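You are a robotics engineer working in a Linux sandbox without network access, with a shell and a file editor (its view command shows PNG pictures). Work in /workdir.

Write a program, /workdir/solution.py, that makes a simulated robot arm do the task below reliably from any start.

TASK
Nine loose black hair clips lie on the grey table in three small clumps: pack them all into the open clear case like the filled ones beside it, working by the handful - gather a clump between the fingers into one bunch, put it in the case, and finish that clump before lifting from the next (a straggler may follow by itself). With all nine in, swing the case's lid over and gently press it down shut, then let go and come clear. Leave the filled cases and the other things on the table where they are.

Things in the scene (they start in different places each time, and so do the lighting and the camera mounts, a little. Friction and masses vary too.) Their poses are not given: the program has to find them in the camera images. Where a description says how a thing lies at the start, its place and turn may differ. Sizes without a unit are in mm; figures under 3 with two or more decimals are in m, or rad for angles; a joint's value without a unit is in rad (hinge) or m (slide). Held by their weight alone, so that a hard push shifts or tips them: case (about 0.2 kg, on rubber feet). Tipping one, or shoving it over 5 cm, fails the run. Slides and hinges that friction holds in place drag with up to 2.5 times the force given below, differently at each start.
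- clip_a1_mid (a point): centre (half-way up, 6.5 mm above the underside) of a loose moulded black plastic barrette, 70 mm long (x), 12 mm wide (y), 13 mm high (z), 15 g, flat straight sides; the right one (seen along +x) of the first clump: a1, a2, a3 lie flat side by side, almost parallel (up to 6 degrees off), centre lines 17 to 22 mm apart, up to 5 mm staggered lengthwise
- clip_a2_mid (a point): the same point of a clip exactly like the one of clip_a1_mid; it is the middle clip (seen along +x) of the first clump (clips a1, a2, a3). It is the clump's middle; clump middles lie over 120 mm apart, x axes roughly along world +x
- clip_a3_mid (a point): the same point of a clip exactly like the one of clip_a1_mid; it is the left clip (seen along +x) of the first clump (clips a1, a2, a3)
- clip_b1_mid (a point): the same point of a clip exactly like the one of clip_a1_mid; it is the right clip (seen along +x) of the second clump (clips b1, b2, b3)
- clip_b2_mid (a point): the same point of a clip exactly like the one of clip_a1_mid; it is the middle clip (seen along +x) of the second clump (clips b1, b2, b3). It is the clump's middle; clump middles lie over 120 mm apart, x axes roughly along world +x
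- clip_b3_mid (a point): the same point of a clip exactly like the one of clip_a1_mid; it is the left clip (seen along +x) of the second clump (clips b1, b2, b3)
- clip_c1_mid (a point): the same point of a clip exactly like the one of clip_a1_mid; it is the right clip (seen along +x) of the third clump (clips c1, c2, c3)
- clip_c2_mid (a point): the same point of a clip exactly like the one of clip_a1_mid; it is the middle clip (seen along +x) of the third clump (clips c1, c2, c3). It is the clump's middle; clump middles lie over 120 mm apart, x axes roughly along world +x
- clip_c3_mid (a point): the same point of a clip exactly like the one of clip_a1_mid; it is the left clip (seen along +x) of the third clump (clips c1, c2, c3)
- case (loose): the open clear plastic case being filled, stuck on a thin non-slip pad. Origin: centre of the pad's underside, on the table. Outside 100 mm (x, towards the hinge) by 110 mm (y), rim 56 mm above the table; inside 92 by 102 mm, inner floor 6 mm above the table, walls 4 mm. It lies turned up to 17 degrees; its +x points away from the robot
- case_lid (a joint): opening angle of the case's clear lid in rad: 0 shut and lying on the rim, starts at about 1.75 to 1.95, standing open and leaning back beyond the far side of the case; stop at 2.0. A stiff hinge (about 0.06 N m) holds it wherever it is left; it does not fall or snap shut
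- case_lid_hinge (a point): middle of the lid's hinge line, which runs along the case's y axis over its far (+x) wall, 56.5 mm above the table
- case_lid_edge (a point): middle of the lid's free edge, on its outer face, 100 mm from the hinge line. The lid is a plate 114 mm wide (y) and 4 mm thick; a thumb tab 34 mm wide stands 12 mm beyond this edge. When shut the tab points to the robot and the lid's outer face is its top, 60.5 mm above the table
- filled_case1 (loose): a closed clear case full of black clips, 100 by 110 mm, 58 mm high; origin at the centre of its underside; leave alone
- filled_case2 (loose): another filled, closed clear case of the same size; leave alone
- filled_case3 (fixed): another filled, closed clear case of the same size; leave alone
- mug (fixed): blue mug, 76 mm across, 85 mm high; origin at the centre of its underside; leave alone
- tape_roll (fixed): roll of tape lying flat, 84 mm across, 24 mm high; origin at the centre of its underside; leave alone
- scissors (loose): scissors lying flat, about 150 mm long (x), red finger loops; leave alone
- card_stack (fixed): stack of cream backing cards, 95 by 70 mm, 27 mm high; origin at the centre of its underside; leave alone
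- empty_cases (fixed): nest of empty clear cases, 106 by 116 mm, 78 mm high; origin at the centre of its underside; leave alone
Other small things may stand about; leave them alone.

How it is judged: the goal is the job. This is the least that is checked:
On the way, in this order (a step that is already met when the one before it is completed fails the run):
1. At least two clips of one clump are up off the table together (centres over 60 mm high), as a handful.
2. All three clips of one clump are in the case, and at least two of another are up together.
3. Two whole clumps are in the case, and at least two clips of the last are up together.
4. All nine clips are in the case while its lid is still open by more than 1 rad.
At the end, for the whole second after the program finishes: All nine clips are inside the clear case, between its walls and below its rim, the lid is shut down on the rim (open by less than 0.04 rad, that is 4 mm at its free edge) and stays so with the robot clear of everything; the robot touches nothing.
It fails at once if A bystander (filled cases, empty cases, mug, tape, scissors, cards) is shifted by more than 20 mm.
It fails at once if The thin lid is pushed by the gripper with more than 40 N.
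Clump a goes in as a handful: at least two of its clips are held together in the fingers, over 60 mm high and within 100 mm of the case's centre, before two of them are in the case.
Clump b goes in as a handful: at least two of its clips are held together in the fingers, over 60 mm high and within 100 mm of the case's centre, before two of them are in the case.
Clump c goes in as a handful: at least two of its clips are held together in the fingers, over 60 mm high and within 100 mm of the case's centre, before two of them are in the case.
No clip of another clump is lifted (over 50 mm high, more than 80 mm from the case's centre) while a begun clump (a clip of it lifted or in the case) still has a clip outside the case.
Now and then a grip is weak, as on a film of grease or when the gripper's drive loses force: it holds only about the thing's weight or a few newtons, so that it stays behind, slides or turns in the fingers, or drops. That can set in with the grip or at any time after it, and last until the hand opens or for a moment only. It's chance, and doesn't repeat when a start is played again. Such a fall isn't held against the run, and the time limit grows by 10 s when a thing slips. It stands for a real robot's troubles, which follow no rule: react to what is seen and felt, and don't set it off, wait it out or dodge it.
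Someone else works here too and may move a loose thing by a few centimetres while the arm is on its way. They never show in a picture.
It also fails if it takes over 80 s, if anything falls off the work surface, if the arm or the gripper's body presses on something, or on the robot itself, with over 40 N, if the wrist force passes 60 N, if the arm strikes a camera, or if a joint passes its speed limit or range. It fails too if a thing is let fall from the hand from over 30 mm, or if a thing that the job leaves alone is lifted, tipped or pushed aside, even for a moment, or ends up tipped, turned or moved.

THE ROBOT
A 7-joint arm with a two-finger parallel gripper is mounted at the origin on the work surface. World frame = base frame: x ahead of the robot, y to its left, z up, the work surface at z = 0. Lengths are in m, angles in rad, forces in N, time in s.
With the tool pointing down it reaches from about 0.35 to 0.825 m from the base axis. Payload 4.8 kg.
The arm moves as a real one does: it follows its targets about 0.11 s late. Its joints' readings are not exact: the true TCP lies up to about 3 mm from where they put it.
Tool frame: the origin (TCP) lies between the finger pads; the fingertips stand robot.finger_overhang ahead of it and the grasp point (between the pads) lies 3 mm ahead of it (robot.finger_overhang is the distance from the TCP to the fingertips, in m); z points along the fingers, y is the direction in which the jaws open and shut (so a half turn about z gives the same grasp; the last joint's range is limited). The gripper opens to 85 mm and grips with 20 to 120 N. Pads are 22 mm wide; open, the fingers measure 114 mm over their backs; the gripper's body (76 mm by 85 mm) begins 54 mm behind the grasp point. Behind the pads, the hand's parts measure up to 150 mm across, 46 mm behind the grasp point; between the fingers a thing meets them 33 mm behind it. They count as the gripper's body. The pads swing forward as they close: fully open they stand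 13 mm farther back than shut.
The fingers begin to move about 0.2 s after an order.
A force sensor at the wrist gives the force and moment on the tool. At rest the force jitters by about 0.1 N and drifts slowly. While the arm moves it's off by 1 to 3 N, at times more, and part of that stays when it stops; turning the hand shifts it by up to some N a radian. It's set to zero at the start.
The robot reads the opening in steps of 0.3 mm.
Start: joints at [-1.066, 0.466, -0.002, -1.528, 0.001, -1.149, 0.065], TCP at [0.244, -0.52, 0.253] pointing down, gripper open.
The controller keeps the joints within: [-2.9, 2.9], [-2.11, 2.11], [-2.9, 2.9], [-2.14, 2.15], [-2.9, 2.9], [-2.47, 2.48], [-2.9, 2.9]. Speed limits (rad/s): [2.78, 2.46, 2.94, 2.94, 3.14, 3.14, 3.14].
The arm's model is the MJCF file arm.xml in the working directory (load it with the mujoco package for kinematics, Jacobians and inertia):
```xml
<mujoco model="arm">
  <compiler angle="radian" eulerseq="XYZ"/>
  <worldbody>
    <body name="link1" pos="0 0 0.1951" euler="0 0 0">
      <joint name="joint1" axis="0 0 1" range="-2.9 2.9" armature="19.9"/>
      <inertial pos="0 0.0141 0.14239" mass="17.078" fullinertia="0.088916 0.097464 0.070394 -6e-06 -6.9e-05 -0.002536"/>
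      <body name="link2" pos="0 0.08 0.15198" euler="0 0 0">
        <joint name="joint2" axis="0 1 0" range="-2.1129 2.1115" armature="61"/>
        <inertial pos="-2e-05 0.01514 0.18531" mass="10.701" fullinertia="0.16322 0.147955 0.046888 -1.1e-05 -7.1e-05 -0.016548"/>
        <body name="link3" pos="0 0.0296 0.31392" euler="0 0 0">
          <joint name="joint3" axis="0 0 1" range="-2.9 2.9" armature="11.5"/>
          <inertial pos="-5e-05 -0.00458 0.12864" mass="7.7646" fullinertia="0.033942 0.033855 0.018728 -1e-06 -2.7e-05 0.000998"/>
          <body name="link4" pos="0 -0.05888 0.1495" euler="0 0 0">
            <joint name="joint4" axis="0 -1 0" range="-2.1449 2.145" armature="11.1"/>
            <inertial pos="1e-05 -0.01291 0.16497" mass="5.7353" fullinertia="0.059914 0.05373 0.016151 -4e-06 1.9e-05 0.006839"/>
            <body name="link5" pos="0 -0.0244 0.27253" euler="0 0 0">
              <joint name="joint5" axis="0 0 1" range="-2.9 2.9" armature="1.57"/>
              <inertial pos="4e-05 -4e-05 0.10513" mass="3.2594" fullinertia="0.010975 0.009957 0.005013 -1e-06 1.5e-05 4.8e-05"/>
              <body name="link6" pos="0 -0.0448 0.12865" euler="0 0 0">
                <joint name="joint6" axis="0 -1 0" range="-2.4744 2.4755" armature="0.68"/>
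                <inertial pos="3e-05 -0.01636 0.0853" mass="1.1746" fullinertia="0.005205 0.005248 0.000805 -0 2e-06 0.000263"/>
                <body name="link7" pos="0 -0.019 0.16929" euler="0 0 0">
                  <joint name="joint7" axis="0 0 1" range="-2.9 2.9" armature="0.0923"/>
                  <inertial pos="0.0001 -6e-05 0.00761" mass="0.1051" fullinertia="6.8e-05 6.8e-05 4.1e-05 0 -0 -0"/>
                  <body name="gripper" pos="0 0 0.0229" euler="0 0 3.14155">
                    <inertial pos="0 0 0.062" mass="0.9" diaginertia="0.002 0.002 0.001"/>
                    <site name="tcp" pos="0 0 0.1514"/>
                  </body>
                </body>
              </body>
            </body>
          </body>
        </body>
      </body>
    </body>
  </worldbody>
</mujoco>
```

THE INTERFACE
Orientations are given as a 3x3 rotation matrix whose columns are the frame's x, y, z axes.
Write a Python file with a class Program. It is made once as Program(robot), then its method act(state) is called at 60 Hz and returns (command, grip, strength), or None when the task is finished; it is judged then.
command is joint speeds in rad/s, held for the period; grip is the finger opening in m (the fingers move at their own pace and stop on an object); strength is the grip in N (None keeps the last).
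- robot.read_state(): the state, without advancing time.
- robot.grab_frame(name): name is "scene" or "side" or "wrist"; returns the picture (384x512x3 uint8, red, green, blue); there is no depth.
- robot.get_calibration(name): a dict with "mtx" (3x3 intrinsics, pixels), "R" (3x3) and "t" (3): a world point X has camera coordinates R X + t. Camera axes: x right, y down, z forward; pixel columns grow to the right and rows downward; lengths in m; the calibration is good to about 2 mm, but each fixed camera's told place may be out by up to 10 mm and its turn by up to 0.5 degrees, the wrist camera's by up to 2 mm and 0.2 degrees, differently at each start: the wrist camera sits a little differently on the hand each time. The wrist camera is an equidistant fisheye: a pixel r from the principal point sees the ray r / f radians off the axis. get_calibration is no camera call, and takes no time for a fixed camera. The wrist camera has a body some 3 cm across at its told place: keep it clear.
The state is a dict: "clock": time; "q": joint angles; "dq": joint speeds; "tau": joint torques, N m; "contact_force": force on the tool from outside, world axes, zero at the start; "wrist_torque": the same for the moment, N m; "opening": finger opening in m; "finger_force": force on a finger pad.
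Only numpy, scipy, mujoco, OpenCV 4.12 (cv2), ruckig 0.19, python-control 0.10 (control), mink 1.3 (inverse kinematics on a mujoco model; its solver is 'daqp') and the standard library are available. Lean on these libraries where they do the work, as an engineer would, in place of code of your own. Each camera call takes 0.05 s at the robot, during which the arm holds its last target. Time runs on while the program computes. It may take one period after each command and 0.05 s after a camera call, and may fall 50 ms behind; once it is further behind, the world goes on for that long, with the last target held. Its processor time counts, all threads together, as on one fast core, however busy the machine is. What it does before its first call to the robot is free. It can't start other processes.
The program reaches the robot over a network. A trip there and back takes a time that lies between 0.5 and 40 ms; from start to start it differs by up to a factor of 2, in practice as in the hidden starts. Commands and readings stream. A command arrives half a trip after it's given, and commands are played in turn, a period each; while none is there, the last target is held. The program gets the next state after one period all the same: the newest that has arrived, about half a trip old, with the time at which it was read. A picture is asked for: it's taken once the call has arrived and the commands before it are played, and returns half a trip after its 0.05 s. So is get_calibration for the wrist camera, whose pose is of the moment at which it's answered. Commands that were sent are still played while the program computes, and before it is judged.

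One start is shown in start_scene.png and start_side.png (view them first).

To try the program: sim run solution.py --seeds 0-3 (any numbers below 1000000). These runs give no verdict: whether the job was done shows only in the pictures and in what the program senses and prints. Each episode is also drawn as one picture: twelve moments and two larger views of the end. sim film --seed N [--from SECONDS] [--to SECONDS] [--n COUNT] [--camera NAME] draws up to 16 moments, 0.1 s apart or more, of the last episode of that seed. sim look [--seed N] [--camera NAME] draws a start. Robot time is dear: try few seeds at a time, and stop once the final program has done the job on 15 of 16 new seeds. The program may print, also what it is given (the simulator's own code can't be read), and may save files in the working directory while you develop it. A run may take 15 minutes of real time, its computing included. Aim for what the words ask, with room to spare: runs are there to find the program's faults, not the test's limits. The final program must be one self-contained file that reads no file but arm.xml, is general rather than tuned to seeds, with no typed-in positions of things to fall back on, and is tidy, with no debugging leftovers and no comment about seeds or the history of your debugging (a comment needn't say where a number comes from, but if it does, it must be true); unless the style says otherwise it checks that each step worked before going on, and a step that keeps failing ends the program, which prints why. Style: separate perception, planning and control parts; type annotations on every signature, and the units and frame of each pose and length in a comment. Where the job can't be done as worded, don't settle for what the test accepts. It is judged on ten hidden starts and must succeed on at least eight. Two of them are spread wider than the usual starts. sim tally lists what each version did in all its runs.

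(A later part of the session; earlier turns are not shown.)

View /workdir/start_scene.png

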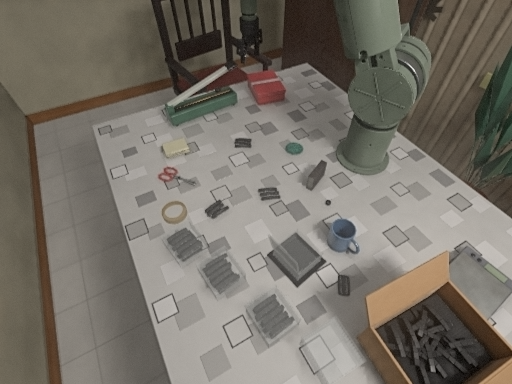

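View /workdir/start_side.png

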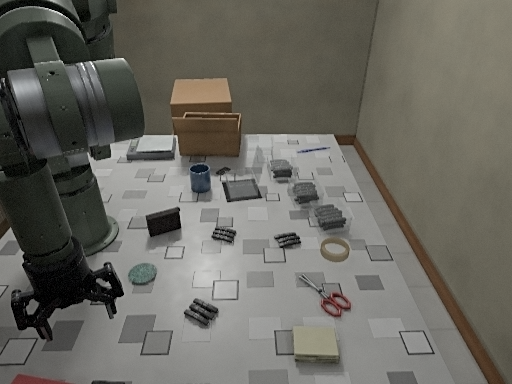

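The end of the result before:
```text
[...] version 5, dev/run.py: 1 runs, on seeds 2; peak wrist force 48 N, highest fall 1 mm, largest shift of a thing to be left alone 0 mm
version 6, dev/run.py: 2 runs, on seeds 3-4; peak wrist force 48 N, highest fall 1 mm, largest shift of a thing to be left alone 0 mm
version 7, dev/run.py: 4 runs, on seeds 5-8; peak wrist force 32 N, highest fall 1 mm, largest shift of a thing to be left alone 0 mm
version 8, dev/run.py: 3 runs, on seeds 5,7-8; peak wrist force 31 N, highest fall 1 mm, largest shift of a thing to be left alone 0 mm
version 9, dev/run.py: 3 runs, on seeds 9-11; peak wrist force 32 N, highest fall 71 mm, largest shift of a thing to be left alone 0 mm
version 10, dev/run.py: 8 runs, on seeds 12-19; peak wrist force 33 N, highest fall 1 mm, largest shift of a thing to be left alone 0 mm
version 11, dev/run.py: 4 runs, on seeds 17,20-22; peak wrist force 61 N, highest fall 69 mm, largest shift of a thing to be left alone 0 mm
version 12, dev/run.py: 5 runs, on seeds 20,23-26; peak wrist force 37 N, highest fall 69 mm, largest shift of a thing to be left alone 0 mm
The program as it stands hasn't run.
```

```bash
cd /workdir && sed -n 420,880p solution.py
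```

```bash
cd /workdir && sed -n 880,1340p solution.py
```

View /workdir/pics/film_32_24.png

View /workdir/pics/film_34_26.png

```text
    matches, case = max((fit_case(view, guess) for guess in guesses),
                        key=lambda fit: fit[0], default=(0, None))
    return case if matches else None


def fit_case(view: View, guess: Pose) -> tuple[int, Pose]:
    """Fit the pad's outline to edges near a guess (world): how many match (0: too few), and where."""
    normals = np.repeat([[1, 0], [0, 1], [-1, 0], [0, -1]], 25, axis=0)
    lengthwise = np.tile(np.linspace(-0.92, 0.92, 25), 4)[:, None] * np.abs(normals[:, ::-1])
    outline = (normals + lengthwise) * PAD_HALF  # m, case frame
    offsets = np.arange(-0.010, 0.0101, 0.0005)  # m, outwards
    case = guess
    for spread in (0.02, 0.003):  # m, of the edges about the outline found so far
        probes = case.to_world(outline[:, None] + offsets[:, None] * normals[:, None])
        grey, _, seen = view.sample(probes, PAD_TOP)
        grey = grey / max(np.percentile(grey[seen], 85), 1.0) if seen.any() else grey
        # The edge is where it stays brighter outwards; the clear walls make mere lines.
        rise = ndimage.gaussian_filter1d(ndimage.grey_opening(grey, (1, 7)), 2.0, axis=1, order=1)
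        usable = seen.all(1) & (rise.max(1) > 0.008)
        if usable.sum() < 30:
            return 0, case
        rise *= np.exp(-0.5 * (offsets / spread) ** 2)
        edge = probes[np.arange(len(probes)), rise.argmax(1)][usable]

        def gaps(x: Array) -> Array:
            """Distance (m) of each edge point from its side of the pad at x, y (m), yaw (rad)."""
            return ((Pose(x[:2], x[2]).to_local(edge) - outline[usable]) * normals[usable]).sum(1)

        fit = optimize.least_squares(gaps, [*case.xy, case.yaw], loss="soft_l1", f_scale=0.0005)
        case = Pose(fit.x[:2], float(fit.x[2]))
    matching = normals[usable][np.abs(fit.fun) < 0.002]
    if np.abs(matching).sum(0).min() < 12 or len(matching) < 0.6 * seen.all(1).sum():
        return 0, case
    return len(matching), case


def track_case(view: View, last: Pose) -> Pose | None:
    """The case's pose (world), expected at last but possibly moved by some centimetres."""
    return find_case(view, last.xy, (0.15, 0.15), last)


def held_end(view: View, across: float, side: int) -> float | None:
    """Tool x (m) of the end, on side -1 or 1, of a level clip held at tool y = across (m)."""
    steps = side * np.arange(0.016, 0.058, 0.0005)
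    grid = np.meshgrid(steps, across + np.linspace(-0.003, 0.003, 7), view.tip - 0.003)
    pixels = view.pixels(view.from_tool(np.stack(grid, -1)[:, :, 0]))
    profile = np.median(cv2.remap(view.grey, pixels, None, cv2.INTER_LINEAR), axis=0)
    rise = ndimage.gaussian_filter1d(ndimage.median_filter(profile, 5), 2.0, order=1)
    rise /= np.percentile(view.grey[view.free > 0], 60)
    if rise.max() < 0.02:
        return None
    first = np.argmax(rise > 0.5 * rise.max())  # marks on the table lie beyond the clip's end
    return float(steps[first + np.argmax(rise[first:first + 5])])


def held_offset(view: View, opening: float, count: int) -> float | None:
    """Tool x (m) of the middle of the bunch in the fingers; None if it is gone or askew."""
    rows = ((np.arange(count) + 0.5) / count - 0.5) * opening
    near = [held_end(view, across, 1) for across in rows]
    far = held_end(view, rows[1], -1) if count == CLUMP_SIZE else None
    if None in near or np.abs(np.subtract(near, CLIP_HALF[0] + 0.003)).max() > 0.013:
        return None
    if far is not None and abs(near[1] - far - CLIP_LENGTH - 0.003) > 0.009:
        return None
    return (max(near) + min(near)) / 2 - CLIP_HALF[0] - 0.001


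# ---------------------------------------------------------------------------- planning

JOINT_RANGE = np.array([2.9, 2.11, 2.9, 2.14, 2.9, 2.47, 2.9])  # rad, either way
SWIVEL_JOINT = 2  # the joint that swings the elbow sideways
REACH = (0.42, 0.74)  # m from the base axis, within which clips are laid on the table
MAX_STAGGER = 0.014  # m: clips shifted lengthwise by more than this don't fit the case
MAX_SPLAY = 0.45  # rad: clips this far off the jaws' line are straightened by closing them
RELEASE_GAP = 0.005  # m, by which the jaws open to let go


class Kinematics:
    """A stance is (x, y, z, yaw, swivel): TCP (m, world), unwrapped tool yaw and joint 3 (rad)."""

    def __init__(self) -> None:
        model = mujoco.MjModel.from_xml_path("arm.xml")
        self.configuration = mink.Configuration(model)
        self.tool_task = mink.FrameTask("tcp", "site", position_cost=1.0, orientation_cost=1.0)
        self.swivel_task = mink.PostureTask(model, cost=np.eye(7)[SWIVEL_JOINT])

    def tool(self, joints: Array) -> Array:
        """4x4 tool pose (m, world) at these joint angles (rad)."""
        self.configuration.update(joints)
        return self.configuration.get_transform_frame_to_world("tcp", "site").as_matrix()

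    def joints(self, stance: Array, near: Array, iterations: int) -> Array:
        """Joint angles (rad) of a stance, refined from the joint angles near."""
        half = stance[3] / 2
        pointing_down = [0.0, np.cos(half), np.sin(half), 0.0]
        self.tool_task.set_target(mink.SE3(np.r_[pointing_down, stance[:3]]))
        self.swivel_task.set_target(np.full(7, stance[4]))
        self.configuration.update(near)
        for _ in range(iterations):
            step = mink.solve_ik(self.configuration, [self.tool_task, self.swivel_task], 1.0,
                                 "daqp", damping=1e-6, limits=[])
            size = np.abs(step).max()
            self.configuration.integrate_inplace(step, 0.5 / max(size, 0.5))
            if size < 1e-3:
                break
        return self.configuration.q

    def spare_range(self, stance: Array) -> float:
        """Least distance (rad) of any joint from its limit in a stance; negative if out of reach."""
        bearing = np.arctan2(stance[1], stance[0])
        guess = np.array([bearing, 0.7, 0.0, -1.6, 0.0, -0.85, 0.0])
        joints = self.joints(np.r_[stance[:3], bearing, stance[4]], guess, 15)
        if np.linalg.norm(self.tool(joints)[:3, 3] - stance[:3]) > 0.001 or joints[3] > -0.3:
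            return -1.0
        joints[6] += bearing - stance[3]
        return float((JOINT_RANGE - np.abs(joints)).min())

    def attitude(self, points: Array, yaws: Sequence[float], now: Array) -> Array:
        """Yaw and swivel (rad), nearest to the stance now, that reach all points (m, world).

        The yaw is one of yaws, give or take whole turns.
        """
        options = product([yaw + turns * 2 * np.pi for yaw in yaws for turns in (-1, 0, 1)],
                          np.arange(-1.5, 0.8, 0.25))
        options = sorted((option for option in options if abs(option[0]) < 4.6),
                         key=lambda o: abs(o[0] - now[3]) + abs(o[1] - now[4]) + 0.9 * abs(o[1]))
        for margin, option in product((0.08, 0.035), options):
            if all(self.spare_range(np.r_[point, option]) > margin for point in points):
                return np.array(option)
        raise Failure(f"the arm cannot reach {np.round(points[0], 3)}")


@dataclass(frozen=True, eq=False)
class Grasp:
    """Jaws set about some clips."""

    pose: Pose  # between the pads, x along the clips; world frame
    opening: float  # m
    clips: list[Pose]  # world frame
    offset: float  # m, from the clips' middle to the pads, along the pose's x
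    clearance: float  # m, between the hand and everything else


def gap(points: Array, pose: Pose, half: Array | Sequence[float]) -> float:
    """Least distance (m, negative inside) of world points from the box +-half (m) at pose."""
    return float((np.abs(pose.to_local(points)) - half).max(-1).min(initial=np.inf))


def clouds(clips: Sequence[Pose]) -> Array:
    """World points (m) that fill the clips."""
    return np.vstack([np.empty((0, 2))] + [clip.cloud(CLIP_HALF) for clip in clips])


def bunch_of(clips: Sequence[Pose], offset: float = 0.0) -> tuple[Pose, float] | None:
    """Middle (world) and width (m) of the clips at an offset (m) along them from their middle.

    None unless jaws closing there would make a neat bunch of them.
    """
    mean = middle(clips)
    lengthwise = mean.to_local(np.array([clip.xy for clip in clips]))[:, 0]
    x = (lengthwise.max() + lengthwise.min()) / 2 + offset
    splay = max(abs(axis_difference(clip.yaw, mean.yaw)) for clip in clips)
    held = CLIP_HALF[0] + FINGER_HALF_WIDTH - np.abs(lengthwise - x).max()
    if np.ptp(lengthwise) > MAX_STAGGER or splay > MAX_SPLAY or held < 0.008:
        return None
    points = mean.to_local(clouds(clips))
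    across = points[np.abs(points[:, 0] - x) < FINGER_HALF_WIDTH + 0.003, 1]
    return mean.shifted(x, (across.max() + across.min()) / 2), float(np.ptp(across))


def subsets(clips: Sequence[Pose]) -> list[list[Pose]]:
    """All non-empty selections of the clips, the largest first."""
    return [list(some) for size in range(len(clips), 0, -1) for some in combinations(clips, size)]


class GraspPlanner:
    """Finds room for the hand among the things on the table."""

    OFFSETS = (0.0, 0.01, -0.01, 0.02, -0.02, 0.027, -0.027, 0.033, -0.033, 0.037, -0.037)  # m

    def __init__(self, case: Pose, filled: Sequence[Pose], low: Array,
                 blocked: Sequence[Grasp]) -> None:
        """case, filled: world frame; low: world points (m) that only the fingers can reach.

        blocked: grasps that ran into something.
        """
        self.lid = case.shifted(HINGE[0] + 0.025, 0).cloud(np.array([0.025, LID_HALF_WIDTH]))
        self.tall = np.vstack([self.lid, case.cloud(CASE_HALF)]
                              + [other.cloud(CASE_HALF + 0.003) for other in filled])
        self.low, self.blocked = low, blocked

    def yaws(self, pose: Pose) -> list[float]:
        """Tool yaws (rad) at which the camera, with the hand down at pose, clears the lid."""
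        cameras = [Pose(pose.xy, yaw).shifted(CAMERA_OFFSET[0], -CAMERA_OFFSET[1])
                   for yaw in (pose.yaw, pose.yaw + np.pi)]
        return [camera.yaw for camera in cameras if gap(self.lid, camera, (0, 0)) > CAMERA_RADIUS]

    def passes_lid(self, start: Array, end: Array, opening: float) -> bool:
        """Whether the hand, at any yaw, could graze the lid from start to end (m, world xy)."""
        radius = np.hypot(opening / 2 + LINK_BULGE, LINK_HALF_WIDTH) + 0.012
        return bool(spatial.distance.cdist(np.linspace(start, end, 30), self.lid).min() < radius)

    def _clearance(self, pose: Pose, opening: float, clips: Array) -> float:
        """Room (m) around the hand at pose and the jaws' sweep; clips: world points to avoid."""
        fingers = (FINGER_HALF_WIDTH, opening / 2 + FINGER_THICKNESS)
        return min(gap(clips, pose, fingers), gap(self.low, pose, fingers),
                   gap(self.tall, pose, (LINK_HALF_WIDTH, opening / 2 + LINK_BULGE)),
                   gap(self.lid, pose, BODY_HALF))

    def grasp(self, clips: Sequence[Pose], loose: Sequence[Pose],
              offsets: Sequence[float] = OFFSETS) -> Grasp | None:
        """The most central, widest grasp with room that takes just these of the loose clips."""
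        others = clouds([clip for clip in loose if clip not in clips])
        best = None
        for offset in offsets:
            if (bunch := bunch_of(clips, offset)) is None or not self.yaws(bunch[0]):
                continue
            pose, width = bunch
            for opening in np.minimum((MAX_OPENING, width + 0.016, width + 0.008), MAX_OPENING):
                if opening < width + 0.007 or any(
                        distance(pose, failed.pose) < 0.008 and abs(opening - failed.opening) < 0.005
                        for failed in self.blocked):
                    continue
                grasp = Grasp(pose, opening, list(clips), offset,
                              self._clearance(pose, opening, others))
                if grasp.clearance > 0.004:
                    return grasp
                if grasp.clearance > (best.clearance if best else -0.002):
                    best = grasp
        return best

    def best_grasp(self, loose: Sequence[Pose]) -> Grasp | None:
        """A grasp of all loose clips (world), else of some that can be laid beside the rest."""
        fallback = None
        for some in subsets(loose):
            if grasp := self.grasp(some, loose):
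                rest = [clip for clip in loose if clip not in some]
                if not rest or self.spot_beside(rest, len(some)):
                    return grasp
                fallback = fallback or grasp
        return fallback

    def _fits(self, spot: Pose, width: float, loose: Sequence[Pose]) -> bool:
        """Whether clips of this width (m) can be laid at spot (world), wherever they are held."""
        others = clouds(loose)
        return REACH[0] < np.linalg.norm(spot.xy) < REACH[1] and all(
            self._clearance(spot.shifted(x, 0), width + RELEASE_GAP, others) > 0.003
            and self.yaws(spot.shifted(x, 0)) for x in (-0.035, -0.015, 0.0, 0.015, 0.035))

    def spot_beside(self, loose: Sequence[Pose], count: int) -> Pose | None:
        """Where (world) count clips can be laid so that one grasp takes them with loose ones."""
        width = count * CLIP_WIDTH
        for some in subsets(loose):
            if (bunch := bunch_of(some)) is None:
                continue
            for space, side in product((0.021, 0.025, 0.029), (1, -1)):
                spot = bunch[0].shifted(0, side * (space + (bunch[1] + width) / 2))
                laid = side_by_side(spot, count)
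                if self._fits(spot, width, loose) and self.grasp(some + laid, [*loose, *laid], [0]):
                    return spot
        return None

    def clear_spot(self, near: Pose, loose: Sequence[Pose]) -> Pose | None:
        """A place (world) close to near with room for a whole clump and the open jaws."""
        for x, y in sorted(product(np.arange(-4, 5) * 0.025, repeat=2), key=np.linalg.norm):
            if self._fits(near.shifted(x, y), MAX_OPENING + 0.01, loose):
                return near.shifted(x, y)
        return None


def side_by_side(centre: Pose, count: int) -> list[Pose]:
    """The clips (world) of a tight bunch."""
    return [centre.shifted(0, (index - (count - 1) / 2) * CLIP_WIDTH) for index in range(count)]


def lid_path() -> Array:
    """Fingertip waypoints (m; case frame x and z) that swing the lid from its stop to nearly shut.

    The fingertips slide towards the hinge as they push, so that friction holds the case down.
    """
    behind = HINGE[0] - LID_REACH * np.cos(LID_STOP) + LID_THICKNESS + 0.012
    angles, radii = np.linspace(np.pi / 2, 0.14, 9), np.linspace(0.086, 0.072, 9)
    arc = (HINGE + radii[:, None] * np.c_[-np.cos(angles), np.sin(angles)]
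           + LID_THICKNESS * np.c_[np.sin(angles), np.cos(angles)])
    return np.vstack([[behind, arc[0, 1] + 0.002], arc]) + (FINGER_HALF_WIDTH, 0)


# ---------------------------------------------------------------------------- control

PERIOD = 1 / 60  # s
JOINT_SPEED = np.array([2.78, 2.46, 2.94, 2.94, 3.14, 3.14, 3.14])  # rad/s
INERTIA_LEAD = np.array([0, 0.005, 0, 0, 0, 0, 0])  # s^2: keeps the shoulder from overshooting


class Arm:
    """Streams jerk-limited straight moves of the stance and works the gripper."""

    def __init__(self, robot: Any, kinematics: Kinematics) -> None:
        self.robot, self.kinematics = robot, kinematics
        self.state: State = robot.read_state()
        self.target = np.array(self.state["q"])  # joint targets (rad)
        self.grip, self.strength = MAX_OPENING, 20.0  # m, N
        tool = kinematics.tool(self.target)
        self.generator = ruckig.Ruckig(5, PERIOD)
        self.motion, self.sample = ruckig.InputParameter(5), ruckig.OutputParameter(5)
        self.motion.current_position = [*tool[:3, 3], np.arctan2(tool[1, 0], tool[0, 0]),
                                        self.target[SWIVEL_JOINT]]
        self.motion.synchronization = ruckig.Synchronization.Phase
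        self.motion.max_acceleration = [1.2, 1.2, 1.2, 6.0, 3.0]
        self.motion.max_jerk = [7.0, 7.0, 7.0, 40.0, 20.0]
        self.planned = deque([self.target] * 3, maxlen=3)  # last planned joint angles (rad)

    @property
    def stance(self) -> Array:
        """The commanded stance."""
        return np.array(self.motion.current_position)

    @property
    def tcp(self) -> Array:
        """The TCP (m, world) by the joints' readings."""
        return self.kinematics.tool(self.state["q"])[:3, 3]

    @property
    def opening(self) -> float:
        """The jaws' opening (m)."""
        return float(self.state["opening"])

    def _step(self) -> Array:
        """Joint speeds (rad/s) that bring the joint targets to the commanded stance."""
        self.planned.append(self.kinematics.joints(self.stance, self.planned[-1], 3))
        acceleration = np.diff(self.planned, 2, axis=0)[0] / PERIOD**2
        joints = self.planned[-1] + INERTIA_LEAD * np.clip(acceleration, -3, 3)
        speeds = (np.clip(joints, 0.025 - JOINT_RANGE, JOINT_RANGE - 0.025) - self.target) / PERIOD
        speeds /= max(1.0, np.abs(speeds / JOINT_SPEED).max() / 0.85)
        self.target = self.target + speeds * PERIOD
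        return speeds

    def wait(self, duration: float) -> Steps[None]:
        """Hold the stance for a while (s)."""
        for _ in range(round(duration / PERIOD)):
            yield self._step()

    def move(self, goal: Array, speed: float = 0.5, blend: float = 0.0,
             until: Callable[[], bool] | None = None) -> Steps[bool]:
        """Move to a stance at up to speed (m/s); True if cut short by the condition.

        With a blend distance (m), it returns that far from the goal, still moving.
        """
        self.motion.target_position = goal
        self.motion.max_velocity = [speed, speed, speed, 2.4, 1.0]
        while True:
            if until is not None and until():
                return True
            result = self.generator.update(self.motion, self.sample)
            self.sample.pass_to_input(self.motion)
            yield self._step()
            rest = np.abs(goal - self.stance)
            if result != ruckig.Result.Working or (np.linalg.norm(rest[:3]) < blend
                                                   and rest[3] < 10 * blend):
                return False

    def settle(self) -> Steps[None]:
        """Wait for the arm to catch up with its target and come to rest."""
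        yield from self.wait(0.18)
        for _ in range(20):
            if np.abs(self.state["dq"]).max() < 0.03:
                return
            yield self._step()

    def halt(self) -> Steps[None]:
        """Brake to a stop."""
        self.motion.control_interface = ruckig.ControlInterface.Velocity
        yield from self.move(self.stance)
        self.motion.control_interface = ruckig.ControlInterface.Position

    def sink(self, lowest: float, speed: float, force: float) -> Steps[float | None]:
        """Sink at speed (m/s) until the TCP reads lowest (m, world z) or meets a force (N).

        Returns the TCP's z (m) where it met the force, and eases off; None if it met none.
        """
        pushed = self.force_rise(force)

        def finished() -> bool:
            """Whether to stop, given that the arm runs on a little."""
            return pushed() or self.tcp[2] < lowest + 0.1 * speed

        goal = self.stance
        goal[2] = lowest - 0.01
        yield from self.move(goal, speed, until=finished)
        contact = float(self.tcp[2]) if pushed() else None
        goal[2] = lowest if contact is None else contact + 0.0015
        self.motion.current_position = goal
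        self.motion.current_velocity = self.motion.current_acceleration = [0.0] * 5
        self.planned.extend([self.kinematics.joints(goal, self.planned[-1], 3)] * 3)
        return contact

    def set_jaws(self, opening: float, speed: float,
                 until: Callable[[], bool] | None = None) -> Steps[bool]:
        """Lead the jaws to an opening (m) at speed (m/s) until they stop; True if cut short."""
        self.grip = self.opening
        readings: list[float] = []
        while len(readings) < 22 or np.ptp(readings[-6:]) > 0.0004:
            if until is not None and until():
                self.grip = self.opening
                return True
            self.grip += np.clip(opening - self.grip, -speed * PERIOD, speed * PERIOD)
            yield self._step()
            readings.append(self.opening)
            if len(readings) > 240:
                raise Failure("the jaws do not come to rest")
        self.grip = opening
        return False

    def force_rise(self, force: float) -> Callable[[], bool]:
        """A test of whether the upward force on the tool has grown by force (N) since now."""
        baseline = min(self.state["contact_force"][2], 5.0)  # more than that is no sensor drift
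        return lambda: bool(self.state["contact_force"][2] - baseline > force)

    def force_change(self, force: float) -> Callable[[], bool]:
        """A test of whether the force on the tool has changed by force (N), any way, since now."""
        baseline = np.array(self.state["contact_force"])
        return lambda: bool(np.linalg.norm(self.state["contact_force"] - baseline) > force)

    def look(self, holding: bool = False) -> Steps[View]:
        """Come to rest and take a wrist picture."""
        yield from self.settle()
        picture = self.robot.grab_frame("wrist")
        calibration = self.robot.get_calibration("wrist")
        tip = self.robot.finger_overhang - pad_setback(self.opening)
        return View(picture, calibration, self.kinematics.tool(self.state["q"]), tip,
                    self.opening, holding)


# ---------------------------------------------------------------------------- task

# Heights (m) of the shut fingertips above the table.
GRASP_HEIGHT, HOVER_HEIGHT, CARRY_HEIGHT = 0.0015, 0.080, 0.085
OVER_LID_HEIGHT, SEARCH_HEIGHT, SURVEY_HEIGHT = 0.190, 0.250, 0.420
RELEASE_HEIGHT = 0.003  # m, of the clips above what they are laid on
TOUCH_SPEED = 0.004  # m/s: the arm is heavy and stiff, so it must meet things slowly
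SURVEY_PLACES = ((0.59, -0.06), (0.50, 0.16), (0.52, -0.28))  # TCP xy (m, world)
WORKSPACE_CENTRE, WORKSPACE_HALF = np.array([0.58, 0.0]), (0.30, 0.50)  # m, world xy
ENTRY = (0.0, -0.15)  # m, case frame: beside the case, where a handful waits for a look


class Slip(Exception):
    """Clips have left the fingers or shifted in them."""


class Packer:
    """The job, step by step."""

    def __init__(self, arm: Arm, fitter: ClipFitter) -> None:
        self.arm, self.fitter = arm, fitter
        self.overhang: float = arm.robot.finger_overhang  # m, TCP to shut fingertips
        self.table: float | None = None  # the table's z (m) by the joints' readings, once felt
        self.case: Pose  # world frame
        self.waiting: list[list[Pose]] = []  # clumps not yet begun, world frame
        self.filled: list[Pose] = []  # the filled cases, world frame
        self.clutter = np.empty((0, 2))  # world points (m) of other dark or coloured things
        self.blocked: list[Grasp] = []  # grasps that ran into something
```

```text
        self.blocked: list[Grasp] = []  # grasps that ran into something
        self.loose: list[Pose] = []  # the begun clump's clips on the table, world frame
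        self.outside = 0  # how many of the begun clump's clips are not in the case
        self.layers = 0  # clumps in the case
        self.tidy = True  # no clip has fallen into the case
        self.held_opening = 0.0  # m, the jaws' opening when they closed on the clips
        self.held_force = 0.0  # N, with which they should be holding them
        self.held_height = 0.0  # m, the shut fingertips above the held clips' undersides
        self.poor_grips = 0  # on the begun clump
        self.regrasped = False  # the begun clump was put back once for sitting askew

    def run(self) -> Steps[None]:
        """Do the whole job."""
        yield from self.survey()
        while self.waiting:
            self.waiting.sort(key=lambda clump: distance(middle(clump), self.case))
            yield from self.pack(self.waiting.pop(0))
            self.layers += 1
        if not self.tidy:
            yield from self.level_pile()
        yield from self.shut_lid()
        self.report("all clips are packed and the lid is shut")

    def report(self, message: str) -> None:
        """Print a line of progress."""
        print(f"{self.arm.state['clock']:5.1f} s: {message}")

    # Places.

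    def level(self, height: float) -> float:
        """The TCP's z (m, world) with the shut fingertips at a height (m) above the table."""
        return (self.table or 0.0) + height + self.overhang

    def at_height(self, height: float) -> Array:
        """The present stance with the shut fingertips at a height (m) above the table."""
        stance = self.arm.stance
        stance[2] = self.level(height)
        return stance

    def stance_over(self, pose: Pose, height: float, yaws: Sequence[float]) -> Array:
        """A stance at a height (m) over pose (world) from which the hand can go down to it."""
        points = np.array([[*pose.xy, self.level(h)] for h in (height, -0.006)])
        return np.r_[points[0], self.arm.kinematics.attitude(points, yaws, self.arm.stance)]

    def case_route(self, places: Sequence[tuple[float, float, float]]) -> Array:
        """Stances, all at one attitude, with the shut fingertips at places (m, case frame).

        The camera faces the robot, because on the far side it would strike the lid.
        """
        points = np.array([[*self.case.to_world((x, y)), self.level(z)] for x, y, z in places])
        attitude = self.arm.kinematics.attitude(points, [self.case.yaw + np.pi], self.arm.stance)
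        return np.hstack([points, np.tile(attitude, (len(points), 1))])

    def case_stances(self, offset: float) -> Array:
        """Stances beside, above and inside the case for a bunch at tool x = offset (m)."""
        release = CASE_FLOOR + self.layers * CLIP_HEIGHT + self.held_height + RELEASE_HEIGHT
        above, inside = self.case_route([(offset, 0, CARRY_HEIGHT), (offset, 0, release)])
        entry = np.r_[self.case.to_world(ENTRY), above[2]]
        yaws = above[3] + np.linspace(-0.6, 0.6, 7)
        return np.array([np.r_[entry, self.arm.kinematics.attitude(entry[None], yaws, above)],
                         above, inside])

    def over_case(self) -> bool:
        """Whether the hand is above or inside the case."""
        return gap(self.arm.stance[None, :2], self.case, CASE_HALF) < 0

    def planner(self) -> GraspPlanner:
        """A grasp planner for the table as last seen."""
        low = np.vstack([self.clutter, *map(clouds, self.waiting)])
        return GraspPlanner(self.case, self.filled, low, self.blocked)

    # Looking.

    def look_from(self, xy: Sequence[float], height: float, yaw: float) -> Steps[View]:
        """Rise to a height (m) over xy (m, world) and take a picture at a tool yaw (rad)."""
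        point = np.array([*xy, self.level(height)])
        if self.arm.stance[2] < self.level(OVER_LID_HEIGHT):
            yield from self.arm.move(self.at_height(OVER_LID_HEIGHT + 0.03), blend=0.04)
        attitude = self.arm.kinematics.attitude(point[None], [yaw], self.arm.stance)
        yield from self.arm.move(np.r_[point, attitude], speed=0.6)
        return (yield from self.arm.look())

    def survey(self) -> Steps[None]:
        """Find the case, the clumps and the things to be left alone from high above."""
        case, views, things = None, [], []
        clumps: list[tuple[float, list[Pose]]] = []  # shade and clips
        for place in SURVEY_PLACES:
            view = yield from self.look_from(place, SURVEY_HEIGHT, 0.0)
            views.append(view)
            case = case or find_case(view, WORKSPACE_CENTRE, WORKSPACE_HALF)
            chart = view.map(WORKSPACE_CENTRE, WORKSPACE_HALF, CLIP_CELL, CLIP_HEIGHT / 2)
            things.append(find_coloured(chart))
            for blob in find_blobs(chart, view.eye, [case.corners(PAD_HALF + 0.004)] if case else []):
                things.append(blob.points[::3])
                clips = self.fitter.fit_clump(blob)
                if clips and all(distance(middle(clips), middle(c)) > 0.06 for _, c in clumps):
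                    clumps.append((blob.shade, clips))
            if case and len(clumps) >= CLUMPS:
                break
        else:
            raise Failure(f"found {len(clumps)} clumps and {'a' if case else 'no'} case")
        clumps.sort(key=lambda clump: clump[0])  # whatever else passes for a clump is paler
        self.case, self.waiting = case, [clips for _, clips in clumps[:CLUMPS]]
        known = [(case, PAD_HALF + 0.006)] + [(middle(c), np.full(2, 0.046)) for c in self.waiting]
        self.filled = find_filled_cases(views[0], WORKSPACE_CENTRE, WORKSPACE_HALF,
                                        [pose.corners(half) for pose, half in known])
        self.clutter = np.vstack(things)
        for pose, half in known:
            self.clutter = self.clutter[(np.abs(pose.to_local(self.clutter)) > half).any(1)]
        self.report(f"case at {case.xy.round(3)}, clumps at "
                    + ", ".join(str(middle(clump).xy.round(3)) for clump in self.waiting))

    def check_case(self, holding: bool) -> Steps[float]:
        """Take the case's pose from above it, from higher up if need be; how far (m) it was off."""
        for _ in range(2):
            if case := track_case((yield from self.arm.look(holding)), self.case):
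                error, self.case = distance(case, self.case), case
                return error
            yield from self.arm.move(self.arm.stance + (0, 0, 0.1, 0, 0))
        raise Failure("lost sight of the case")

    def clips_in(self, view: View, centre: Array, radius: float) -> list[Pose]:
        """The begun clump's clips (world) within radius (m) of centre (m, world xy)."""
        case = track_case(view, self.case)
        self.case = case or self.case
        ignored = [self.case.corners(PAD_HALF + (0.003 if case else 0.04)),
                   self.case.shifted(0, 0.25).corners(np.array([0.25, 0.18]))]  # never carried there
        ignored += [other.corners(CASE_HALF) for other in self.filled]
        ignored += [np.vstack([clip.corners(CLIP_HALF + 0.005) for clip in clump])
                    for clump in self.waiting]
        return find_clips(view, self.fitter, centre, radius, self.outside, ignored, self.clutter)

    def search(self, places: Sequence[Array]) -> Steps[None]:
        """Find the begun clump's clips, which were lost near these places (m, world xy)."""
        centre, yaw = np.mean(places, axis=0), self.arm.stance[3]
        radius = 0.15 + float(np.linalg.norm(places - centre, axis=1).max())
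        self.loose = []
        for xy, height, heading, reach in (
                (Pose(centre, yaw).to_world((-0.04, 0)), SEARCH_HEIGHT, yaw, radius),
                (SURVEY_PLACES[0], SURVEY_HEIGHT, 0.0, radius + 0.15)):
            view = yield from self.look_from(xy, height, heading)
            self.loose = max(self.loose, self.clips_in(view, centre, reach), key=len)
            if len(self.loose) == self.outside:
                return
        missing = self.outside - len(self.loose)
        if gap(np.array(places), self.case, CASE_HALF) > 0.03:
            raise Failure(f"cannot find {missing} of the clips")
        self.report(f"{missing} of the clips fell over the case and are not on the table")
        self.outside, self.tidy = len(self.loose), False

    # Clips.

    def pack(self, clump: list[Pose]) -> Steps[None]:
        """Bring one clump (world frame) into the case, all of it in one handful."""
        self.loose, self.outside = clump, CLUMP_SIZE
        self.regrasped, self.poor_grips = False, 0
        for _ in range(8):
            grasp = yield from self.aim()
            if grasp and (grasp := (yield from self.pick(grasp))):
                try:
                    if len(grasp.clips) == self.outside and grasp.offset == 0:
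                        yield from self.deliver(len(grasp.clips))
                    else:
                        yield from self.regroup(grasp, middle(clump))
                except Slip as slip:
                    self.report(str(slip))
                    yield from self.recover(grasp)
            if not self.outside:
                return
        raise Failure("a clump does not get into the case, however often it is tried")

    def aim(self) -> Steps[Grasp | None]:
        """Hover over the best grasp and confirm it in a close picture; None if none is left."""
        searched = False
        for _ in range(5):
            planner = self.planner()
            grasp = planner.best_grasp(self.loose)
            pose = grasp.pose if grasp else middle(self.loose)
            yaws = planner.yaws(pose)
            if not yaws:
                break
            self.arm.grip = grasp.opening if grasp else MAX_OPENING
            yield from self.travel(self.stance_over(pose, HOVER_HEIGHT, yaws))
            view = yield from self.arm.look()
            seen = self.clips_in(view, pose.xy, 0.10)
            seen += [clip for clip in self.loose
                     if (not view.shows(clip) or distance(clip, pose) > 0.095)
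                     and all(distance(clip, other) > 0.010 for other in seen)]
            if len(seen) >= self.outside:
                self.loose = seen[:self.outside]
                grasp = self.planner().best_grasp(self.loose)
            elif not searched:
                searched = True
                yield from self.search([pose.xy])
                if not self.outside:
                    return None
                continue
            if (grasp and distance(grasp.pose, pose) < 0.015
                    and abs(axis_difference(grasp.pose.yaw, pose.yaw)) < 0.25):
                return grasp
        raise Failure("the clips lie where the fingers find no room")

    def travel(self, goal: Array, until: Callable[[], bool] | None = None) -> Steps[bool]:
        """Move to a stance, out by the case's side and over the lid if it is in the way.

        True if cut short by the condition.
        """
        start, over = self.arm.stance, self.level(OVER_LID_HEIGHT)
        route = []
        if start[2] < over and self.over_case():
            start = self.case_stances(0.0)[0]
            route.append((start, 0.04))
        if self.planner().passes_lid(start[:2], goal[:2], max(self.arm.grip, self.arm.opening)):
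            route += [(np.r_[start[:2], max(start[2], over), start[3:]], 0.015),
                      (np.r_[goal[:2], over, goal[3:]], 0.015)]
        for stance, blend in [*route, (goal, 0.0)]:
            if (yield from self.arm.move(stance, blend=blend, until=until)):
                return True
        return False

    def pick(self, grasp: Grasp) -> Steps[Grasp | None]:
        """Gather the clips and hold them on the table: the grasp made, or None, back at hover."""
        if not (yield from self.come_down(grasp)):
            self.report("the hand landed on something")
            self.blocked.append(grasp)
            yield from self.arm.move(self.at_height(HOVER_HEIGHT), speed=0.2)
            return None
        yield from self.arm.set_jaws(0.0, speed=0.08)
        self.held_opening, self.held_force = self.arm.opening, self.arm.strength
        self.held_height = self.arm.tcp[2] - self.level(0.0)
        count = round(self.held_opening / CLIP_WIDTH)
        # Fewer clips than were seen are accepted on a second try: a shadow had passed for one.
        expected = count == len(grasp.clips) or (self.poor_grips and 0 < count < len(grasp.clips))
        if expected and abs(self.held_opening - count * CLIP_WIDTH) < 0.004 and not self.slipping():
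            self.loose = [clip for clip in self.loose if clip not in grasp.clips]
            return replace(grasp, clips=grasp.clips[:count])
        self.poor_grips += 1
        self.report(f"poor grip on {len(grasp.clips)} clips: jaws at "
                    f"{self.held_opening * 1000:.0f} mm, {self.arm.state['finger_force']:.0f} N")
        yield from self.let_go(HOVER_HEIGHT)
        return None

    def come_down(self, grasp: Grasp) -> Steps[bool]:
        """Lower the open jaws about the clips; False if the hand landed on something."""
        self.arm.grip = grasp.opening
        tight = (grasp.opening < MAX_OPENING or grasp.clearance < 0.008
                 or distance(grasp.pose, self.case) < 0.17)
        speed = 1.5 * TOUCH_SPEED if tight else 0.018
        # The open fingertips are still above the clips here, and the linkage above the cases.
        stance = self.at_height(0.021 - pad_setback(grasp.opening))
        stance[:2] = grasp.pose.xy
        stance[3] += axis_difference(grasp.pose.yaw, stance[3])
        yield from self.arm.move(stance, speed=0.1 if tight else 0.13)
        if tight:
            yield from self.arm.settle()
        if self.table is None:
            low = self.level(0.008 - pad_setback(grasp.opening))
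            if (yield from self.arm.sink(low, speed, 4.0)) is not None:
                return False
            yield from self.feel_table()
        return (yield from self.arm.sink(self.level(GRASP_HEIGHT), speed, 4.0)) is None

    def feel_table(self) -> Steps[None]:
        """Learn the table's height, then rise to just above grasp height.

        The pads swing down as the jaws close, and they press no harder than their drive allows.
        """
        opening = self.arm.grip
        yield from self.arm.settle()
        for _ in range(3):
            if (yield from self.arm.set_jaws(0.042, 0.025, until=self.arm.force_rise(2.0))):
                break
            felt = self.arm.tcp[2] - pad_setback(self.arm.opening)  # no table above this
            yield from self.arm.set_jaws(opening, 0.1)
            yield from self.arm.sink(felt + pad_setback(opening) + 0.001, TOUCH_SPEED, 4.0)
        else:
            raise Failure("the table is not felt where it should be")
        self.table = self.arm.tcp[2] - self.overhang + pad_setback(self.arm.opening)
        self.report(f"the table is felt at z = {self.table * 1000:.1f} mm")
        self.arm.grip = opening
        yield from self.arm.move(self.at_height(GRASP_HEIGHT + 0.003), speed=0.05)
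        yield from self.arm.settle()

    def let_go(self, height: float) -> Steps[None]:
        """Open the jaws a little and rise to a height (m)."""
        yield from self.arm.set_jaws(min(self.arm.opening + RELEASE_GAP, MAX_OPENING), speed=0.1)
        yield from self.arm.move(self.at_height(height), speed=0.15)

    def slipping(self) -> bool:
        """Whether the grip has gone slack or the jaws have closed further on the clips."""
        return bool(self.arm.opening < self.held_opening - 0.005
                    or self.arm.state["finger_force"] < 0.4 * self.held_force)

    def carry(self, goal: Array, speed: float = 0.5, blend: float = 0.0) -> Steps[None]:
        """Move to a stance with clips in the hand, watching the grip."""
        if (yield from self.arm.move(goal, speed, blend, self.slipping)):
            raise Slip("the grip gave way")

    def carry_to(self, goal: Array) -> Steps[None]:
        """Lift the held clips and take them to a stance, watching the grip."""
        yield from self.carry(self.at_height(CARRY_HEIGHT), speed=0.25, blend=0.02)
        if (yield from self.travel(goal, self.slipping)):
            raise Slip("the grip gave way")

    def deliver(self, count: int) -> Steps[None]:
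        """Carry the count held clips to the case and lay them on the pile."""
        yield from self.carry_to(self.case_stances(0.0)[0])
        view = yield from self.arm.look(holding=True)
        self.case = track_case(view, self.case) or self.case
        offset = held_offset(view, self.arm.opening, count)
        if offset is None and not self.regrasped:
            self.regrasped = True
            raise Slip("the clips do not sit right in the fingers")
        for _ in range(3):
            yield from self.carry(self.case_stances(offset or 0.0)[1], speed=0.3)
            if (yield from self.check_case(holding=True)) < 0.008:
                break
        else:
            raise Failure("the case does not stay put")
        yield from self.lay_in_case(offset or 0.0, count)
        self.outside = 0
        self.report(f"clump {self.layers + 1} is in the case")

    def lay_in_case(self, offset: float, count: int) -> Steps[None]:
        """Lower count clips held at tool x = offset (m) onto the pile, and let go."""
        stance = self.case_stances(offset)[2]
        release = stance[2]
        # Clips that fell in may lie across the pile, and those of this clump on top of them.
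        stance[2] += 0.010 if self.tidy else 0.016 + (count < CLUMP_SIZE) * CLIP_HEIGHT
        stance[2] = min(stance[2], self.arm.stance[2])
        yield from self.carry(stance, speed=0.08)
        yield from self.arm.wait(0.1)
        if (yield from self.arm.sink(release, 1.25 * TOUCH_SPEED, 3.0)) is not None:
            self.report("the clips met the pile early")
            self.tidy = False
        yield from self.let_go(CARRY_HEIGHT)

    def regroup(self, grasp: Grasp, home: Pose) -> Steps[None]:
        """Lay the held clips beside the loose ones, or else in the clear near home (world)."""
        planner, count = self.planner(), len(grasp.clips)
        near = Pose(0.7 * home.xy + 0.3 * self.case.to_world(ENTRY), grasp.pose.yaw)
        spot = planner.spot_beside(self.loose, count) or planner.clear_spot(near, self.loose)
        if spot is None:
            raise Failure("there is no room to gather the clips")
        self.report(f"moving {count} of the clips to {spot.xy.round(3)}")
        hand = Pose(self.arm.tcp[:2], self.arm.stance[3])
        offset = hand.to_local(grasp.pose.to_world((-grasp.offset, 0)))[0]  # m, tool x of the clips
        goal = self.stance_over(spot, CARRY_HEIGHT, planner.yaws(spot))
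        goal[:2] = Pose(spot.xy, goal[3]).to_world((-offset, 0))
        yield from self.carry_to(goal)
        yield from self.carry(self.at_height(self.held_height + 0.012), speed=0.12)
        yield from self.arm.sink(self.level(self.held_height + RELEASE_HEIGHT), 0.015, 3.0)
        yield from self.let_go(HOVER_HEIGHT)
        self.loose += side_by_side(spot, count)

    def recover(self, grasp: Grasp) -> Steps[None]:
        """After a slip: put down what is still held and find all the clips again."""
        places = [self.arm.tcp[:2]]
        for _ in range(CLUMP_SIZE + 1):
            yield from self.arm.halt()
            yield from self.arm.set_jaws(0.0, speed=1.0)
            self.held_opening, self.held_force = self.arm.opening, 0.0
            try:
                if self.held_opening > CLIP_WIDTH / 2:
                    yield from self.put_down(grasp)
                    places.append(self.arm.tcp[:2])
                break
            except Slip:
                places.append(self.arm.tcp[:2])
        yield from self.search(places)

    def put_down(self, grasp: Grasp) -> Steps[None]:
        """Lay what is still held in the case if that is below, else back where it came from."""
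        if self.over_case():
            self.tidy = False
            if self.arm.stance[2] > self.level(CASE_RIM + 0.01):
                yield from self.carry(self.case_stances(0.0)[1], speed=0.3)
            yield from self.lay_in_case(0.0, round(self.held_opening / CLIP_WIDTH))
            return
        if np.linalg.norm(self.arm.stance[:2] - grasp.pose.xy) > 0.02:
            yaws = self.planner().yaws(grasp.pose)
            yield from self.carry_to(self.stance_over(grasp.pose, CARRY_HEIGHT, yaws))
        yield from self.carry(self.at_height(CLIP_HEIGHT + 0.006), speed=0.1)
        yield from self.let_go(HOVER_HEIGHT)

    def level_pile(self) -> Steps[None]:
        """Sweep the fingertips across under the rim, so that clips lying too high drop aside."""
        self.report("levelling the pile")
        self.arm.grip = 0.0
        side = emptier_side((yield from self.arm.look()), self.case)
        start, end = self.case_route([(0, -side * 0.031, CASE_RIM + 0.007),
                                      (0, side * 0.014, CASE_RIM - 0.007)])
        yield from self.arm.move(np.r_[start[:2], self.arm.stance[2], start[3:]], speed=0.2)
        yield from self.arm.move(start, speed=0.15)
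        yield from self.arm.sink(end[2], 1.5 * TOUCH_SPEED, 3.0)
        end[2] = self.arm.stance[2]
        yield from self.arm.move(end, speed=0.04, until=self.arm.force_change(5.0))
        yield from self.arm.halt()
        yield from self.arm.move(self.at_height(CARRY_HEIGHT), speed=0.15)

    # The lid.

    def shut_lid(self) -> Steps[None]:
        """Swing the lid over with the shut fingertips, press it onto the rim and come clear."""
        shut = HINGE[1] + LID_THICKNESS  # m above the table
        for _ in range(3):
            self.arm.grip = 0.0
            yield from self.arm.move(self.at_height(OVER_LID_HEIGHT))
            yield from self.check_case(holding=False)
            contact = yield from self.swing_lid()
            for height, speed in ((shut + 0.004, 0.015), (shut - 0.004, TOUCH_SPEED)):
                if contact is None:
                    contact = yield from self.arm.sink(self.level(height), speed, 5.0)
            yield from self.arm.move(self.at_height(OVER_LID_HEIGHT), speed=0.3)
            if contact is None:
                self.report("the fingers missed the lid")
                continue
            excess = contact - self.level(shut)
            self.report(f"the lid came to rest {excess * 1000:.1f} mm above its shut height")
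            if excess < 0.002:
                yield from self.arm.settle()
                return
        raise Failure("the lid does not shut")

    def swing_lid(self) -> Steps[float | None]:
        """Push the lid from behind until nearly shut; the TCP's z (m, world) if it jammed."""
        path = lid_path()
        above, behind, *arc = self.case_route(
            [(x, 0, z) for x, z in [(path[0, 0], OVER_LID_HEIGHT), *path]])
        yield from self.arm.move(above, blend=0.015)
        yield from self.arm.move(behind, speed=0.2, blend=0.004)
        jammed = self.arm.force_change(10.0)
        for stance in arc:
            speed, blend = (0.05, 0.0) if stance is arc[-1] else (0.07, 0.009)
            if (yield from self.arm.move(stance, speed, blend, jammed)):
                return float(self.arm.tcp[2])
        return None


class Program:
    """Runs the job one control period at a time."""

    def __init__(self, robot: Any) -> None:
        fitter, kinematics = ClipFitter(), Kinematics()
        self.arm = Arm(robot, kinematics)
        self.steps = self._job(Packer(self.arm, fitter))

    def _job(self, packer: Packer) -> Steps[None]:
        """The job; if a step keeps failing, say why and stop."""
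        try:
            yield from packer.run()
        except Failure as failure:
            packer.report(f"giving up: {failure}")
            yield from self.arm.halt()

    def act(self, state: State) -> tuple[Array, float, float] | None:
        """Joint speeds (rad/s), jaw opening (m) and grip (N) for one period; None when done."""
        self.arm.state = state
        speeds = next(self.steps, None)
        return None if speeds is None else (speeds, float(self.arm.grip), self.arm.strength)
```

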